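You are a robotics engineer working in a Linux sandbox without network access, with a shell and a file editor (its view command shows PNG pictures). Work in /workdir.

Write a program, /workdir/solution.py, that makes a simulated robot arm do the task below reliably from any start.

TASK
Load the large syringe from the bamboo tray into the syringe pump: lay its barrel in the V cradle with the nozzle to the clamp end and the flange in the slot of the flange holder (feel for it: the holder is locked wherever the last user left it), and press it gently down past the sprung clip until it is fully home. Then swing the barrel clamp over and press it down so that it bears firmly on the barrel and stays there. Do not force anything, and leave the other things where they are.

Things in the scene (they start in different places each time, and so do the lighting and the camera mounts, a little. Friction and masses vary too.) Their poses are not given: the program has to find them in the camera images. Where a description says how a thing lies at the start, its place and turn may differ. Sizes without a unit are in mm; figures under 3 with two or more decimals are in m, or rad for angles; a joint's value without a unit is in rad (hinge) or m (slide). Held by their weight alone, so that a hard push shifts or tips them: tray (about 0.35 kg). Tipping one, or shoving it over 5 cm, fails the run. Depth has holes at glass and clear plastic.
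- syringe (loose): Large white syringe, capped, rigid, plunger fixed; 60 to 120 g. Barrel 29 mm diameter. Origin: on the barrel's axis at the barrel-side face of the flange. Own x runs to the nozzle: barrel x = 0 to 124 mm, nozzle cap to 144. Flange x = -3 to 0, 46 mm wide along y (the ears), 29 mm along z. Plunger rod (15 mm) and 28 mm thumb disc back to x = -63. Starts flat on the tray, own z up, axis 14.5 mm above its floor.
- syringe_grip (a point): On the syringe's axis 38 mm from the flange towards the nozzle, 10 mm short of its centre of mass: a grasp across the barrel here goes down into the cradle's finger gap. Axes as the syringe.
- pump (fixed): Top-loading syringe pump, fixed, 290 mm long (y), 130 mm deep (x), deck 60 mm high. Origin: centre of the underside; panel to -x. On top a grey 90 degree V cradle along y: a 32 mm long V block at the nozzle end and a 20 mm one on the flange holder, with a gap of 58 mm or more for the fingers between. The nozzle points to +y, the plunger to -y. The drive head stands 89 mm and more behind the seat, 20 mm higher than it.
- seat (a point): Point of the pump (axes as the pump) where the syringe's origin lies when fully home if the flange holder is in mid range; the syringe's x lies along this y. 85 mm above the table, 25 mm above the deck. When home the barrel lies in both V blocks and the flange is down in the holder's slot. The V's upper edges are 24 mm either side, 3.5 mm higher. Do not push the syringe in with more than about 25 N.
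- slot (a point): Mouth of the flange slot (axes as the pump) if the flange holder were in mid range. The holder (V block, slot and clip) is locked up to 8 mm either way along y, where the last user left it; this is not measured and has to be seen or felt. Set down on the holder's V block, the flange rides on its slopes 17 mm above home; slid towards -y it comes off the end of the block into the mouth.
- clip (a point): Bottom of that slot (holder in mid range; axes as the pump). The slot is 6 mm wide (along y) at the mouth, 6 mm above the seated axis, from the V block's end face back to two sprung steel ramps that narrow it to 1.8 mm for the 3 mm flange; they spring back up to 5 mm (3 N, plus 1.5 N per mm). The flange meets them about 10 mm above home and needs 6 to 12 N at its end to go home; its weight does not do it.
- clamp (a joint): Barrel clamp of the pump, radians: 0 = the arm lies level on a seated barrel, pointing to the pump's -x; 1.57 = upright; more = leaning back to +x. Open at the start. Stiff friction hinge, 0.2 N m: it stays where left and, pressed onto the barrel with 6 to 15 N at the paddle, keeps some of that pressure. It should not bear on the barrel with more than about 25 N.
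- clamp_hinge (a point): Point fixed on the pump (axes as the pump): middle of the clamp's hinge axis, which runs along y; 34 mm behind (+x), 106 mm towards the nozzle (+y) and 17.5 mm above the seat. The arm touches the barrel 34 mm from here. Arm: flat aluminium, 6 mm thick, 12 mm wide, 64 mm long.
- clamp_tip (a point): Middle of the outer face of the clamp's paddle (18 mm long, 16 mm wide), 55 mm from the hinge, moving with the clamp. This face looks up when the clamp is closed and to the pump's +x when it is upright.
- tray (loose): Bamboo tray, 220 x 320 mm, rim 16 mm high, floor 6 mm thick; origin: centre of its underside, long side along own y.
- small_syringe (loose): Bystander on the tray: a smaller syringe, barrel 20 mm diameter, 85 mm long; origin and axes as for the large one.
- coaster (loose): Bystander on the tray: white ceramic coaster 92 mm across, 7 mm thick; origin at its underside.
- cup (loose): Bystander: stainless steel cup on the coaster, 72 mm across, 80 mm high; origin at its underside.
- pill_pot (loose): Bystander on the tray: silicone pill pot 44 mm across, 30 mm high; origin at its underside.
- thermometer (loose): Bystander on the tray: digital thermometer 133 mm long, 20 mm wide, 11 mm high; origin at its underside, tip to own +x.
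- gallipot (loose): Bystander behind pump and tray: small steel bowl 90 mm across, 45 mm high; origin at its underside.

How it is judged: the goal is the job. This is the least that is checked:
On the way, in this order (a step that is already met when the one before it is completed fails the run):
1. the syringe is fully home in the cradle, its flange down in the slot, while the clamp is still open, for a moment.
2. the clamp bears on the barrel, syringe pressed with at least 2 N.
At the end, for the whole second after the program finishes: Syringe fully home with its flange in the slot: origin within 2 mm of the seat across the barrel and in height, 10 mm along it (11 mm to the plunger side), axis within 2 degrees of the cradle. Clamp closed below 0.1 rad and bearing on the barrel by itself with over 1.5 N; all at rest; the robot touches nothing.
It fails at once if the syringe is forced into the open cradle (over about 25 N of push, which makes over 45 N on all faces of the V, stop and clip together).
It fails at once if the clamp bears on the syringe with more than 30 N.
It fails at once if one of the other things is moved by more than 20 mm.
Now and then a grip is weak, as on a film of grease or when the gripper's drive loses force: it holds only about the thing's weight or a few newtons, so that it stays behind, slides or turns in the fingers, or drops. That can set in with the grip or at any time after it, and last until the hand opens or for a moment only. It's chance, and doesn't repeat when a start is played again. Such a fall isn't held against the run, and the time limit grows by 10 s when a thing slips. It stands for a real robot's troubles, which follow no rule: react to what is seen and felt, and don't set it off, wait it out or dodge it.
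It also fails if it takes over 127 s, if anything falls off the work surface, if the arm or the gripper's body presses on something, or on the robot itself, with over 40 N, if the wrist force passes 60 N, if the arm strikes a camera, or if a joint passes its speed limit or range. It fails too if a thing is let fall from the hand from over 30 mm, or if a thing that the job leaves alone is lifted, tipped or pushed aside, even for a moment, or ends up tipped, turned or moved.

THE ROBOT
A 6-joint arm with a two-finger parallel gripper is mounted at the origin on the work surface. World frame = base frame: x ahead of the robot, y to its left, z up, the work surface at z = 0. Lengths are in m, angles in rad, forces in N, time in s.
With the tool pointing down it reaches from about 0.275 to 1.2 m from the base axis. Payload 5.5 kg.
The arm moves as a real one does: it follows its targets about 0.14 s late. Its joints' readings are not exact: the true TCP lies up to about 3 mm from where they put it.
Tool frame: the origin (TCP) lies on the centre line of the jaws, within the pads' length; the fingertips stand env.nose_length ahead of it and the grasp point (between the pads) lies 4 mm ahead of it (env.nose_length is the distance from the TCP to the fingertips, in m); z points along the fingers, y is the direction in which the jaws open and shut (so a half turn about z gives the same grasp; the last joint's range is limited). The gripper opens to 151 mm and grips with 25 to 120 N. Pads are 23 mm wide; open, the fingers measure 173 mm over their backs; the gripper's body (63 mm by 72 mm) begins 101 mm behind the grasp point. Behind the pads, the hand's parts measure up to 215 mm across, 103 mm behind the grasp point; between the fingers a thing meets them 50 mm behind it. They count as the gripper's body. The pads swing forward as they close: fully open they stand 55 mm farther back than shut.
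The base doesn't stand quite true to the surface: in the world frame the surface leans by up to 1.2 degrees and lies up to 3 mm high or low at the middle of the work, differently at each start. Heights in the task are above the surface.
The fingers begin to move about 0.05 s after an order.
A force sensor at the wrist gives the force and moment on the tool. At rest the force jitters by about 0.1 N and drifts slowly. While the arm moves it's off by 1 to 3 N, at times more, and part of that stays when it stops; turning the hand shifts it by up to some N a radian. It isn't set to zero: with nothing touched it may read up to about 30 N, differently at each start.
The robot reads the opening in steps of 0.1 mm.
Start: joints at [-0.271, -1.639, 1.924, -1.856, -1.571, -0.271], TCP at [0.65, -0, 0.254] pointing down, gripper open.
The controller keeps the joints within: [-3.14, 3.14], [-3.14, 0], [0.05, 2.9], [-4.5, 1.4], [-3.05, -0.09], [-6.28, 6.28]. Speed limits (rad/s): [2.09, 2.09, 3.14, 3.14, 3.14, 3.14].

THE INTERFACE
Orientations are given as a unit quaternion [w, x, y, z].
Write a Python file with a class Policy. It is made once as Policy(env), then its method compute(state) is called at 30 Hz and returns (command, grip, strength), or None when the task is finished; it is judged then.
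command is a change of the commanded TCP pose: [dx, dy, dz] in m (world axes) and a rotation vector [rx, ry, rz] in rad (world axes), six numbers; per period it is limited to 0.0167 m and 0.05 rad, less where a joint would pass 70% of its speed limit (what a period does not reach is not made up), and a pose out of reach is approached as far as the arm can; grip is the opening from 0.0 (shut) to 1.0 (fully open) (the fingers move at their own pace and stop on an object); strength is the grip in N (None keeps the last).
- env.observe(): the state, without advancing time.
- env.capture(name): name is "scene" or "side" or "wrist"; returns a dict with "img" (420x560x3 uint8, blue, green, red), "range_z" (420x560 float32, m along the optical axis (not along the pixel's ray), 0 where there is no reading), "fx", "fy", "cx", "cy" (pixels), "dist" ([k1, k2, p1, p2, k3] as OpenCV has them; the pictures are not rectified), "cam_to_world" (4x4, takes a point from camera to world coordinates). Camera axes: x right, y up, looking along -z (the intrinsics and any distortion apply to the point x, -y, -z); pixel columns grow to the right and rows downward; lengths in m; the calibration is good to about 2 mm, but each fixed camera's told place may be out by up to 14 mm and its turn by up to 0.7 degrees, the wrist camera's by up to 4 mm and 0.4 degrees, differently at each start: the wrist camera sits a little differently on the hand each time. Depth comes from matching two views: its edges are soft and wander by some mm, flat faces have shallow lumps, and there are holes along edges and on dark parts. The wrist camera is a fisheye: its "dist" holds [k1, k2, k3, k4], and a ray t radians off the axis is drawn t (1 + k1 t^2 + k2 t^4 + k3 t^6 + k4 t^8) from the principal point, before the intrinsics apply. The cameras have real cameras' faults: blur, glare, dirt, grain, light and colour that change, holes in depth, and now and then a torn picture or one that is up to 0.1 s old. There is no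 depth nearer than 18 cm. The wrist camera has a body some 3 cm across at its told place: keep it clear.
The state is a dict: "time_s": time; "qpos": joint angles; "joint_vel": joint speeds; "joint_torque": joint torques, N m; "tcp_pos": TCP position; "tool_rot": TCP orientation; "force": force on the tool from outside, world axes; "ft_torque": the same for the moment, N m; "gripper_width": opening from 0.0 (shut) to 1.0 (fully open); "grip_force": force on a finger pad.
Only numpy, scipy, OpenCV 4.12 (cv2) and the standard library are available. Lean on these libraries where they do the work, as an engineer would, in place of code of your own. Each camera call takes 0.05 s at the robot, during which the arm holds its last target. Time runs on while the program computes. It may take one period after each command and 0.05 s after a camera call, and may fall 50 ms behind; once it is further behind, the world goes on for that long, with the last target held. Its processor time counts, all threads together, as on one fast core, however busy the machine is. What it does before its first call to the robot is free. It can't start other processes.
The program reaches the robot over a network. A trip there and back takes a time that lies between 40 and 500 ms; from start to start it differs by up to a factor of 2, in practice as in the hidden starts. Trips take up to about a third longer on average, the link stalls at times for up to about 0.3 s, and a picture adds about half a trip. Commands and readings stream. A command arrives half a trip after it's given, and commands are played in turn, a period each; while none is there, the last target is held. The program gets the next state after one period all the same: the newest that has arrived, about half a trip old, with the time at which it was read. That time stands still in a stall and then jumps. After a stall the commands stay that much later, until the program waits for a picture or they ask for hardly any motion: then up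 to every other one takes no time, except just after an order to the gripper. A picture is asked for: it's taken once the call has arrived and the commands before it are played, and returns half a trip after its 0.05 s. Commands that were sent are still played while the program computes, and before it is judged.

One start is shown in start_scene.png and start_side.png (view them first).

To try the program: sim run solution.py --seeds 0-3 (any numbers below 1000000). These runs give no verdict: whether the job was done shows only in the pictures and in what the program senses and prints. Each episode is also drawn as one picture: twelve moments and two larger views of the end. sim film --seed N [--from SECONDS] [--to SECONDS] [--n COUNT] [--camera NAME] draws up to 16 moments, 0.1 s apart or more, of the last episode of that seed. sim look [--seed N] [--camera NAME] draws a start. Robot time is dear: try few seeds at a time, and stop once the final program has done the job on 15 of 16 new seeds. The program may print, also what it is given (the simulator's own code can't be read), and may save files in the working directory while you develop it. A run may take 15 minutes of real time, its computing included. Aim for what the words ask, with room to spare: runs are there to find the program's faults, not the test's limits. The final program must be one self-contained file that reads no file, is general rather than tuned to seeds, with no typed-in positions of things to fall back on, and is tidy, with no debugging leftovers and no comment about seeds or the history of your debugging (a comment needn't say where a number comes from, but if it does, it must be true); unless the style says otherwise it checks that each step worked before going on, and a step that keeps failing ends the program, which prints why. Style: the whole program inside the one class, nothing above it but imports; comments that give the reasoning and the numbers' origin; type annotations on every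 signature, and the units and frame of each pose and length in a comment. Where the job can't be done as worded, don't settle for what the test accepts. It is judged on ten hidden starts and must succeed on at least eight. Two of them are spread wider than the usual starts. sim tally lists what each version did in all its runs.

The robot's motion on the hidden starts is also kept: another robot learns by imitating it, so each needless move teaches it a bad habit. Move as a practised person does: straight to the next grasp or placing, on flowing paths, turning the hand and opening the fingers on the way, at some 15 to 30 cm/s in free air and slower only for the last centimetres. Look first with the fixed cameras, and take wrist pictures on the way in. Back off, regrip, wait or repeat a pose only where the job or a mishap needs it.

View /workdir/start_scene.png

View /workdir/start_side.png

```bash
cd /workdir; ls -la; sim --help; sim run --help; sim look --help; sim film --help; nproc; python3 -c "import matplotlib; print(matplotlib.__version__)"; python3 --version
```

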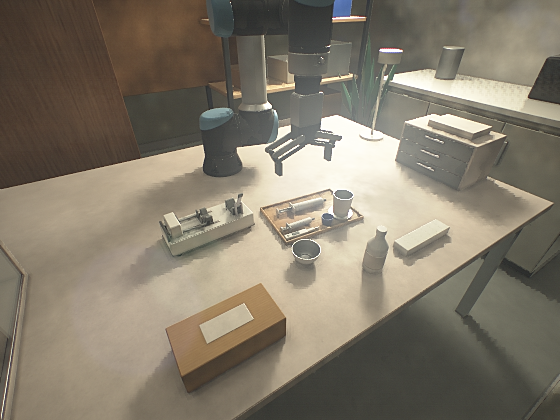

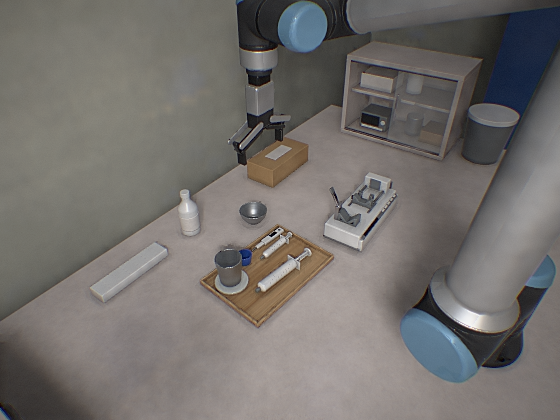

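```text
total 624
drwxr-xr-x  3 agent agent   4096 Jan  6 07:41 .
drwxr-xr-x 23 root  root    4096 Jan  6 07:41 ..
drwxr-xr-x  2 agent agent   4096 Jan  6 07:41 pics
-rw-r--r--  1 agent agent 311894 Jan  1  1970 start_scene.png
-rw-r--r--  1 agent agent 307586 Jan  1  1970 start_side.png
usage: sim [-h] {run,look,film,tally} ...

positional arguments:
  {run,look,film,tally}

options:
  -h, --help            show this help message and exit
usage: sim run [-h] [--seeds SEEDS] [--film] program

positional arguments:
  program

options:
  -h, --help     show this help message and exit
  --seeds SEEDS
  --film
usage: sim look [-h] [--seed SEED] [--camera CAMERA]

options:
  -h, --help       show this help message and exit
  --seed SEED
  --camera CAMERA
usage: sim film [-h] [--seed SEED] [--from START] [--to STOP] [--n N]
                [--camera CAMERA]

options:
  -h, --help       show this help message and exit
  --seed SEED
  --from START
  --to STOP
  --n N
  --camera CAMERA
4
Python 3.13.15
Traceback (most recent call last):
  File "<string>", line 1, in <module>
    import matplotlib; print(matplotlib.__version__)
    ^^^^^^^^^^^^^^^^^
ModuleNotFoundError: No module named 'matplotlib'
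```

```bash
cd /workdir; mkdir -p data; cat > probe0.py <<'E'
import numpy as np, pickle, time, os
class Policy:
    def __init__(s, env):
        s.env=env; s.k=0
        print([a for a in dir(env) if not a.startswith('_')], env.nose_length)
    def compute(s, st):
        if s.k==0:
            print(st)
            d={'st':st}
            for n in ('scene','side','wrist'):
                t0=s.env.observe()['time_s']
                d[n]=s.env.capture(n)
                print(n,t0,s.env.observe()['time_s'],{k:v for k,v in d[n].items() if k not in('img','range_z')})
            i=0
            while os.path.exists(f'data/p0_{i}.pkl'): i+=1
            pickle.dump(d,open(f'data/p0_{i}.pkl','wb'))
        s.k+=1
        if s.k>3: return None
        return np.zeros(6),1.0,None
E
time sim run probe0.py --seeds 0-5; ls pics data
```

```text
seed 0: ran (3.35 s)
  peaks (forces smoothed over 0.04 s; joint_speed as a share of its limit): {'wrist_N': 0.05, 'joint_speed': 0.0}
  printed:
    ['IKError', 'capture', 'nose_length', 'observe'] 0.022
    {'time_s': 0.0, 'qpos': array([-0.27100228, -1.63870119,  1.9242045 , -1.85629915, -1.57079965,
           -0.27100622]), 'joint_vel': array([ 0.00066409, -0.00026402, -0.00137068, -0.0004004 , -0.00093345,
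           -0.00012872]), 'joint_torque': array([-5.10931531e-01, -4.00315424e+01, -4.72101939e+01, -4.58048988e+00,
           -4.10330222e-02,  1.94641915e-02]), 'tcp_pos': array([ 6.50013303e-01, -8.34658245e-06,  2.54008512e-01]), 'tool_rot': array([ 1.53729276e-06,  1.00000000e+00,  1.97019419e-06, -6.78016002e-07]), 'force': array([  6.29368018,  12.15783897, -20.36829544]), 'ft_torque': array([ 0.22528731, -0.16176467, -0.02645534]), 'grip_force': 0.0, 'gripper_width': 0.9996816976127322}
    scene 0.0 0.4 {'fx': 288.3222222222222, 'fy': 288.3222222222222, 'cx': 279.5, 'cy': 209.5, 'dist': array([-0.0091,  0.0116,  0.    ,  0.    ,  0.    ]), 'cam_to_world': array([[ 0.534562  , -0.51131477,  0.67290465,  1.21087057],
           [ 0.84500015,  0.3094508 , -0.43613639, -0.41975187],
           [ 0.0147721 ,  0.80174647,  0.5974817 ,  0.68748864],
           [ 0.        ,  0.        ,  0.        ,  1.        ]])}
    side 0.4 0.9917 {'fx': 401.74166666666673, 'fy': 401.74166666666673, 'cx': 279.5, 'cy': 209.5, 'dist': array([-0.,  0.,  0.,  0.,  0.]), 'cam_to_world': array([[-0.8070051 ,  0.36213337, -0.46647851,  0.03934177],
           [-0.59043647, -0.4796743 ,  0.64907422,  0.74197385],
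           [ 0.01129368,  0.79923213,  0.60091635,  0.80426107],
           [ 0.        ,  0.        ,  0.        ,  1.        ]])}
    wrist 0.9917 1.5833 {'fx': 370.475, 'fy': 371.40833333333336, 'cx': 279.5, 'cy': 209.5, 'dist': array([ 0.36997,  1.08953, -2.08584,  0.91086]), 'cam_to_world': array([[ 8.96268356e-04,  9.47964263e-01,  3.18375489e-01,
             7.36250525e-01],
           [-9.99999265e-01,  5.89595600e-04,  1.05960462e-03,
             2.59025045e-03],
           [ 8.16754522e-04, -3.18376205e-01,  9.47964095e-01,
             4.55617685e-01],
           [ 0.00000000e+00,  0.00000000e+00,  0.00000000e+00,
             1.00000000e+00]])}
seed 1: ran (3.13 s)
  peaks (forces smoothed over 0.04 s; joint_speed as a share of its limit): {'wrist_N': 0.04, 'joint_speed': 0.0}
  printed:
    ['IKError', 'capture', 'nose_length', 'observe'] 0.022
    {'time_s': 0.0, 'qpos': array([-0.2709994 , -1.63869847,  1.92420051, -1.85630214, -1.57079893,
           -0.27099856]), 'joint_vel': array([-1.24740615e-04,  2.78229373e-04, -1.16560656e-03, -8.91530436e-05,
            1.34686558e-03,  8.94671812e-04]), 'joint_torque': array([-2.71503786e-01, -3.90649201e+01, -4.73769610e+01, -4.61160284e+00,
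            6.31292300e-02,  4.52091715e-02]), 'tcp_pos': array([ 6.50016729e-01, -7.14142670e-06,  2.54009830e-01]), 'tool_rot': array([ 1.75800682e-06,  1.00000000e+00, -4.19449726e-07,  1.47135993e-06]), 'force': array([  1.82746286, -11.54665553,  -5.25105955]), 'ft_torque': array([-0.02953541,  0.07738268, -0.17350629]), 'grip_force': 0.0, 'gripper_width': 0.9996816976127322}
    scene 0.0 0.3667 {'fx': 288.3222222222222, 'fy': 288.3222222222222, 'cx': 279.5, 'cy': 209.5, 'dist': array([-0.0091,  0.0116,  0.    ,  0.    ,  0.    ]), 'cam_to_world': array([[ 5.54376118e-01, -4.69176472e-01,  6.87415855e-01,
             1.22787409e+00],
           [ 8.32266141e-01,  3.12953046e-01, -4.57595303e-01,
            -4.32706096e-01],
           [-4.35935565e-04,  8.25792849e-01,  5.63973387e-01,
             6.34754273e-01],
           [ 0.00000000e+00,  0.00000000e+00,  0.00000000e+00,
             1.00000000e+00]])}
    side 0.3667 0.8833 {'fx': 401.74166666666673, 'fy': 401.74166666666673, 'cx': 279.5, 'cy': 209.5, 'dist': array([-0.,  0.,  0.,  0.,  0.]), 'cam_to_world': array([[-8.24945740e-01,  3.40490945e-01, -4.51143484e-01,
             5.19717145e-02],
           [-5.65211916e-01, -4.96775701e-01,  6.58596533e-01,
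             7.65606368e-01],
           [ 1.29035431e-04,  7.98298077e-01,  6.02262537e-01,
             8.17303284e-01],
           [ 0.00000000e+00,  0.00000000e+00,  0.00000000e+00,
             1.00000000e+00]])}
    wrist 0.8833 1.4 {'fx': 370.475, 'fy': 371.40833333333336, 'cx': 279.5, 'cy': 209.5, 'dist': array([ 0.36997,  1.08953, -2.08584,  0.91086]), 'cam_to_world': array([[ 8.96155480e-04,  9.47964269e-01,  3.18375472e-01,
             7.36250627e-01],
           [-9.99999265e-01,  5.89453080e-04,  1.05967448e-03,
             2.58834796e-03],
           [ 8.16866142e-04, -3.18376188e-01,  9.47964100e-01,
             4.55621352e-01],
           [ 0.00000000e+00,  0.00000000e+00,  0.00000000e+00,
             1.00000000e+00]])}
seed 2: ran (2.78 s)
  peaks (forces smoothed over 0.04 s; joint_speed as a share of its limit): {'wrist_N': 0.03, 'joint_speed': 0.0}
  printed:
    ['IKError', 'capture', 'nose_length', 'observe'] 0.022
    {'time_s': 0.0, 'qpos': array([-0.27099546, -1.63869821,  1.92420231, -1.85629931, -1.57080197,
           -0.27099608]), 'joint_vel': array([-0.00036552, -0.00050533,  0.0007571 ,  0.00014728,  0.00062899,
           -0.00085313]), 'joint_torque': array([-5.56376683e-01, -4.03864969e+01, -4.71638557e+01, -4.57192627e+00,
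           -4.82304325e-02, -3.49768881e-02]), 'tcp_pos': array([ 6.50014474e-01, -5.15056739e-06,  2.54008126e-01]), 'tool_rot': array([ 2.57016816e-06,  1.00000000e+00,  3.10874518e-07, -1.29077163e-06]), 'force': array([ -0.47001339,  -4.43597879, -17.46787302]), 'ft_torque': array([ 0.30210017, -0.03062699,  0.00032621]), 'grip_force': 0.0, 'gripper_width': 0.9996816976127322}
    scene 0.0 0.2917 {'fx': 288.3222222222222, 'fy': 288.3222222222222, 'cx': 279.5, 'cy': 209.5, 'dist': array([-0.0091,  0.0116,  0.    ,  0.    ,  0.    ]), 'cam_to_world': array([[ 0.5230928 , -0.5084623 ,  0.68398831,  1.22442445],
           [ 0.85227352,  0.31390304, -0.41844323, -0.40730506],
           [-0.0019434 ,  0.80182976,  0.59754937,  0.66268898],
           [ 0.        ,  0.        ,  0.        ,  1.        ]])}
    side 0.2917 0.7083 {'fx': 401.74166666666673, 'fy': 401.74166666666673, 'cx': 279.5, 'cy': 209.5, 'dist': array([-0.,  0.,  0.,  0.,  0.]), 'cam_to_world': array([[-0.81252059,  0.34357372, -0.47092186,  0.03482814],
           [-0.58280328, -0.4957927 ,  0.64383999,  0.76110436],
           [-0.01227312,  0.79758805,  0.60307766,  0.84131928],
           [ 0.        ,  0.        ,  0.        ,  1.        ]])}
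    wrist 0.7083 1.1333 {'fx': 370.475, 'fy': 371.40833333333336, 'cx': 279.5, 'cy': 209.5, 'dist': array([ 0.36997,  1.08953, -2.08584,  0.91086]), 'cam_to_world': array([[ 8.96335250e-04,  9.47964232e-01,  3.18375582e-01,
             7.36247647e-01],
           [-9.99999265e-01,  5.89616408e-04,  1.05975252e-03,
             2.58977375e-03],
           [ 8.16888016e-04, -3.18376298e-01,  9.47964063e-01,
             4.55624020e-01],
           [ 0.00000000e+00,  0.00000000e+00,  0.00000000e+00,
             1.00000000e+00]])}
seed 3: ran (2.98 s)
  peaks (forces smoothed over 0.04 s; joint_speed as a share of its limit): {'wrist_N': 0.06, 'joint_speed': 0.0}
  printed:
    ['IKError', 'capture', 'nose_length', 'observe'] 0.022
    {'time_s': 0.0, 'qpos': array([-0.27099825, -1.63869879,  1.92419947, -1.85629984, -1.57079497,
           -0.27100017]), 'joint_vel': array([-0.00071622,  0.00043762, -0.00027967,  0.00096892, -0.00045024,
           -0.00038144]), 'joint_torque': array([ 1.56729093e-01, -4.19426416e+01, -4.68854297e+01, -4.46014396e+00,
           -1.40336530e-02, -6.94993553e-03]), 'tcp_pos': array([ 6.50016809e-01, -4.86630735e-06,  2.54010453e-01]), 'tool_rot': array([-2.71955430e-07,  1.00000000e+00,  9.61402980e-07,  1.54903229e-06]), 'force': array([ 5.72526103, -0.04059852,  0.50033367]), 'ft_torque': array([-0.00504969, -0.07674884,  0.01251956]), 'grip_force': 0.0, 'gripper_width': 0.9996816976127322}
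    scene 0.0 0.3417 {'fx': 288.3222222222222, 'fy': 288.3222222222222, 'cx': 279.5, 'cy': 209.5, 'dist': array([-0.0091,  0.0116,  0.    ,  0.    ,  0.    ]), 'cam_to_world': array([[ 0.52779529, -0.5266653 ,  0.66637511,  1.21583413],
           [ 0.84932695,  0.31920517, -0.42041858, -0.41697787],
           [ 0.0087095 ,  0.78786529,  0.61578603,  0.67738099],
           [ 0.        ,  0.        ,  0.        ,  1.        ]])}
    side 0.3417 0.8167 {'fx': 401.74166666666673, 'fy': 401.74166666666673, 'cx': 279.5, 'cy': 209.5, 'dist': array([-0.,  0.,  0.,  0.,  0.]), 'cam_to_world': array([[-0.81839871,  0.3143654 , -0.48103841,  0.00269409],
           [-0.57460671, -0.45804458,  0.67824943,  0.77783811],
           [-0.00711889,  0.83148635,  0.55549956,  0.78840017],
           [ 0.        ,  0.        ,  0.        ,  1.        ]])}
    wrist 0.8167 1.2917 {'fx': 370.475, 'fy': 371.40833333333336, 'cx': 279.5, 'cy': 209.5, 'dist': array([ 0.36997,  1.08953, -2.08584,  0.91086]), 'cam_to_world': array([[ 8.96361768e-04,  9.47964291e-01,  3.18375407e-01,
             7.36249106e-01],
           [-9.99999265e-01,  5.89676695e-04,  1.05965678e-03,
             2.59040957e-03],
           [ 8.16778231e-04, -3.18376123e-01,  9.47964122e-01,
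             4.55620257e-01],
           [ 0.00000000e+00,  0.00000000e+00,  0.00000000e+00,
             1.00000000e+00]])}
seed 4: ran (3.5 s)
  peaks (forces smoothed over 0.04 s; joint_speed as a share of its limit): {'wrist_N': 0.04, 'joint_speed': 0.0}
  printed:
    ['IKError', 'capture', 'nose_length', 'observe'] 0.022
    {'time_s': 0.0, 'qpos': array([-0.2709988 , -1.63869834,  1.92420151, -1.85629723, -1.57079825,
           -0.27100034]), 'joint_vel': array([ 9.48590023e-05,  4.15183000e-04,  3.99145579e-05, -1.36288344e-03,
           -4.94139125e-04,  4.38815422e-04]), 'joint_torque': array([-6.54337273e-02, -3.95877789e+01, -4.73331113e+01, -4.58444347e+00,
           -2.63447418e-02, -2.65465065e-02]), 'tcp_pos': array([ 6.50014499e-01, -5.87276295e-06,  2.54008495e-01]), 'tool_rot': array([ 6.24961469e-07,  1.00000000e+00,  7.65511146e-07, -1.34772126e-06]), 'force': array([-14.22895059,  -1.17409041,  -4.3132353 ]), 'ft_torque': array([-0.00631736,  0.39065632, -0.07802451]), 'grip_force': 0.0, 'gripper_width': 0.9996816976127322}
    scene 0.0 0.4333 {'fx': 288.3222222222222, 'fy': 288.3222222222222, 'cx': 279.5, 'cy': 209.5, 'dist': array([-0.0091,  0.0116,  0.    ,  0.    ,  0.    ]), 'cam_to_world': array([[ 0.52218581, -0.47720073,  0.7068249 ,  1.23294616],
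           [ 0.85250692,  0.31494931, -0.41717967, -0.38815366],
           [-0.02353557,  0.82041842,  0.57127899,  0.67288241],
           [ 0.        ,  0.        ,  0.        ,  1.        ]])}
    side 0.4333 1.0667 {'fx': 401.74166666666673, 'fy': 401.74166666666673, 'cx': 279.5, 'cy': 209.5, 'dist': array([-0.,  0.,  0.,  0.,  0.]), 'cam_to_world': array([[-0.82883042,  0.35724558, -0.43059927,  0.06315777],
           [-0.55918796, -0.50322468,  0.65884274,  0.73661317],
           [ 0.01868048,  0.78685483,  0.61685535,  0.83047365],
           [ 0.        ,  0.        ,  0.        ,  1.        ]])}
    wrist 1.0667 1.7083 {'fx': 370.475, 'fy': 371.40833333333336, 'cx': 279.5, 'cy': 209.5, 'dist': array([ 0.36997,  1.08953, -2.08584,  0.91086]), 'cam_to_world': array([[ 8.96145198e-04,  9.47964300e-01,  3.18375381e-01,
             7.36252050e-01],
           [-9.99999265e-01,  5.89484370e-04,  1.05954926e-03,
             2.58704190e-03],
           [ 8.16737565e-04, -3.18376097e-01,  9.47964131e-01,
             4.55621671e-01],
           [ 0.00000000e+00,  0.00000000e+00,  0.00000000e+00,
             1.00000000e+00]])}
seed 5: ran (3.23 s)
  peaks (forces smoothed over 0.04 s; joint_speed as a share of its limit): {'wrist_N': 0.03, 'joint_speed': 0.0}
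  printed:
    ['IKError', 'capture', 'nose_length', 'observe'] 0.022
    {'time_s': 0.0, 'qpos': array([-0.27099812, -1.63870156,  1.92420074, -1.85630408, -1.57079772,
           -0.27100407]), 'joint_vel': array([ 0.00028992,  0.00122919, -0.00029182, -0.00136878,  0.00024145,
            0.00029141]), 'joint_torque': array([-8.05646531e-01, -4.01249788e+01, -4.72940750e+01, -4.54439562e+00,
           -1.11187724e-01,  2.26435116e-02]), 'tcp_pos': array([ 6.50017219e-01, -5.97123924e-06,  2.54011844e-01]), 'tool_rot': array([1.81615512e-06, 1.00000000e+00, 2.97660574e-06, 3.94234185e-06]), 'force': array([  2.80764598, -14.30934048,  -2.78868102]), 'ft_torque': array([-0.97618567, -0.23915054,  0.23949244]), 'grip_force': 0.0, 'gripper_width': 0.9996816976127322}
    scene 0.0 0.3833 {'fx': 288.3222222222222, 'fy': 288.3222222222222, 'cx': 279.5, 'cy': 209.5, 'dist': array([-0.0091,  0.0116,  0.    ,  0.    ,  0.    ]), 'cam_to_world': array([[ 0.53356485, -0.50707523,  0.67689235,  1.22112671],
           [ 0.84538094,  0.29582351, -0.44476906, -0.4314427 ],
           [ 0.0252907 ,  0.80954503,  0.58651277,  0.66532889],
           [ 0.        ,  0.        ,  0.        ,  1.        ]])}
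    side 0.3833 0.9333 {'fx': 401.74166666666673, 'fy': 401.74166666666673, 'cx': 279.5, 'cy': 209.5, 'dist': array([-0.,  0.,  0.,  0.,  0.]), 'cam_to_world': array([[-0.81991638,  0.31614317, -0.47727417,  0.01673497],
           [-0.57135977, -0.5041007 ,  0.64763454,  0.74721952],
           [-0.035849  ,  0.80370143,  0.59395191,  0.83032472],
           [ 0.        ,  0.        ,  0.        ,  1.        ]])}
    wrist 0.9333 1.4833 {'fx': 370.475, 'fy': 371.40833333333336, 'cx': 279.5, 'cy': 209.5, 'dist': array([ 0.36997,  1.08953, -2.08584,  0.91086]), 'cam_to_world': array([[ 8.96402965e-04,  9.47964318e-01,  3.18375327e-01,
             7.36247371e-01],
           [-9.99999265e-01,  5.89688363e-04,  1.05975165e-03,
             2.59112150e-03],
           [ 8.16864528e-04, -3.18376043e-01,  9.47964149e-01,
             4.55621868e-01],
           [ 0.00000000e+00,  0.00000000e+00,  0.00000000e+00,
             1.00000000e+00]])}
seed 0 drawn, picture: /workdir/pics/film_6_0.png
seed 1 drawn, picture: /workdir/pics/film_6_1.png
seed 2 drawn, picture: /workdir/pics/film_6_2.png
seed 3 drawn, picture: /workdir/pics/film_6_3.png
seed 4 drawn, picture: /workdir/pics/film_6_4.png
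seed 5 drawn, picture: /workdir/pics/film_6_5.png
6 run
data:
p0_0.pkl
p0_1.pkl
p0_2.pkl
p0_3.pkl
p0_4.pkl
p0_5.pkl

pics:
film_6_0.png
film_6_1.png
film_6_2.png
film_6_3.png
film_6_4.png
film_6_5.png

real	0m25.908s
user	0m0.047s
sys	0m0.008s
```

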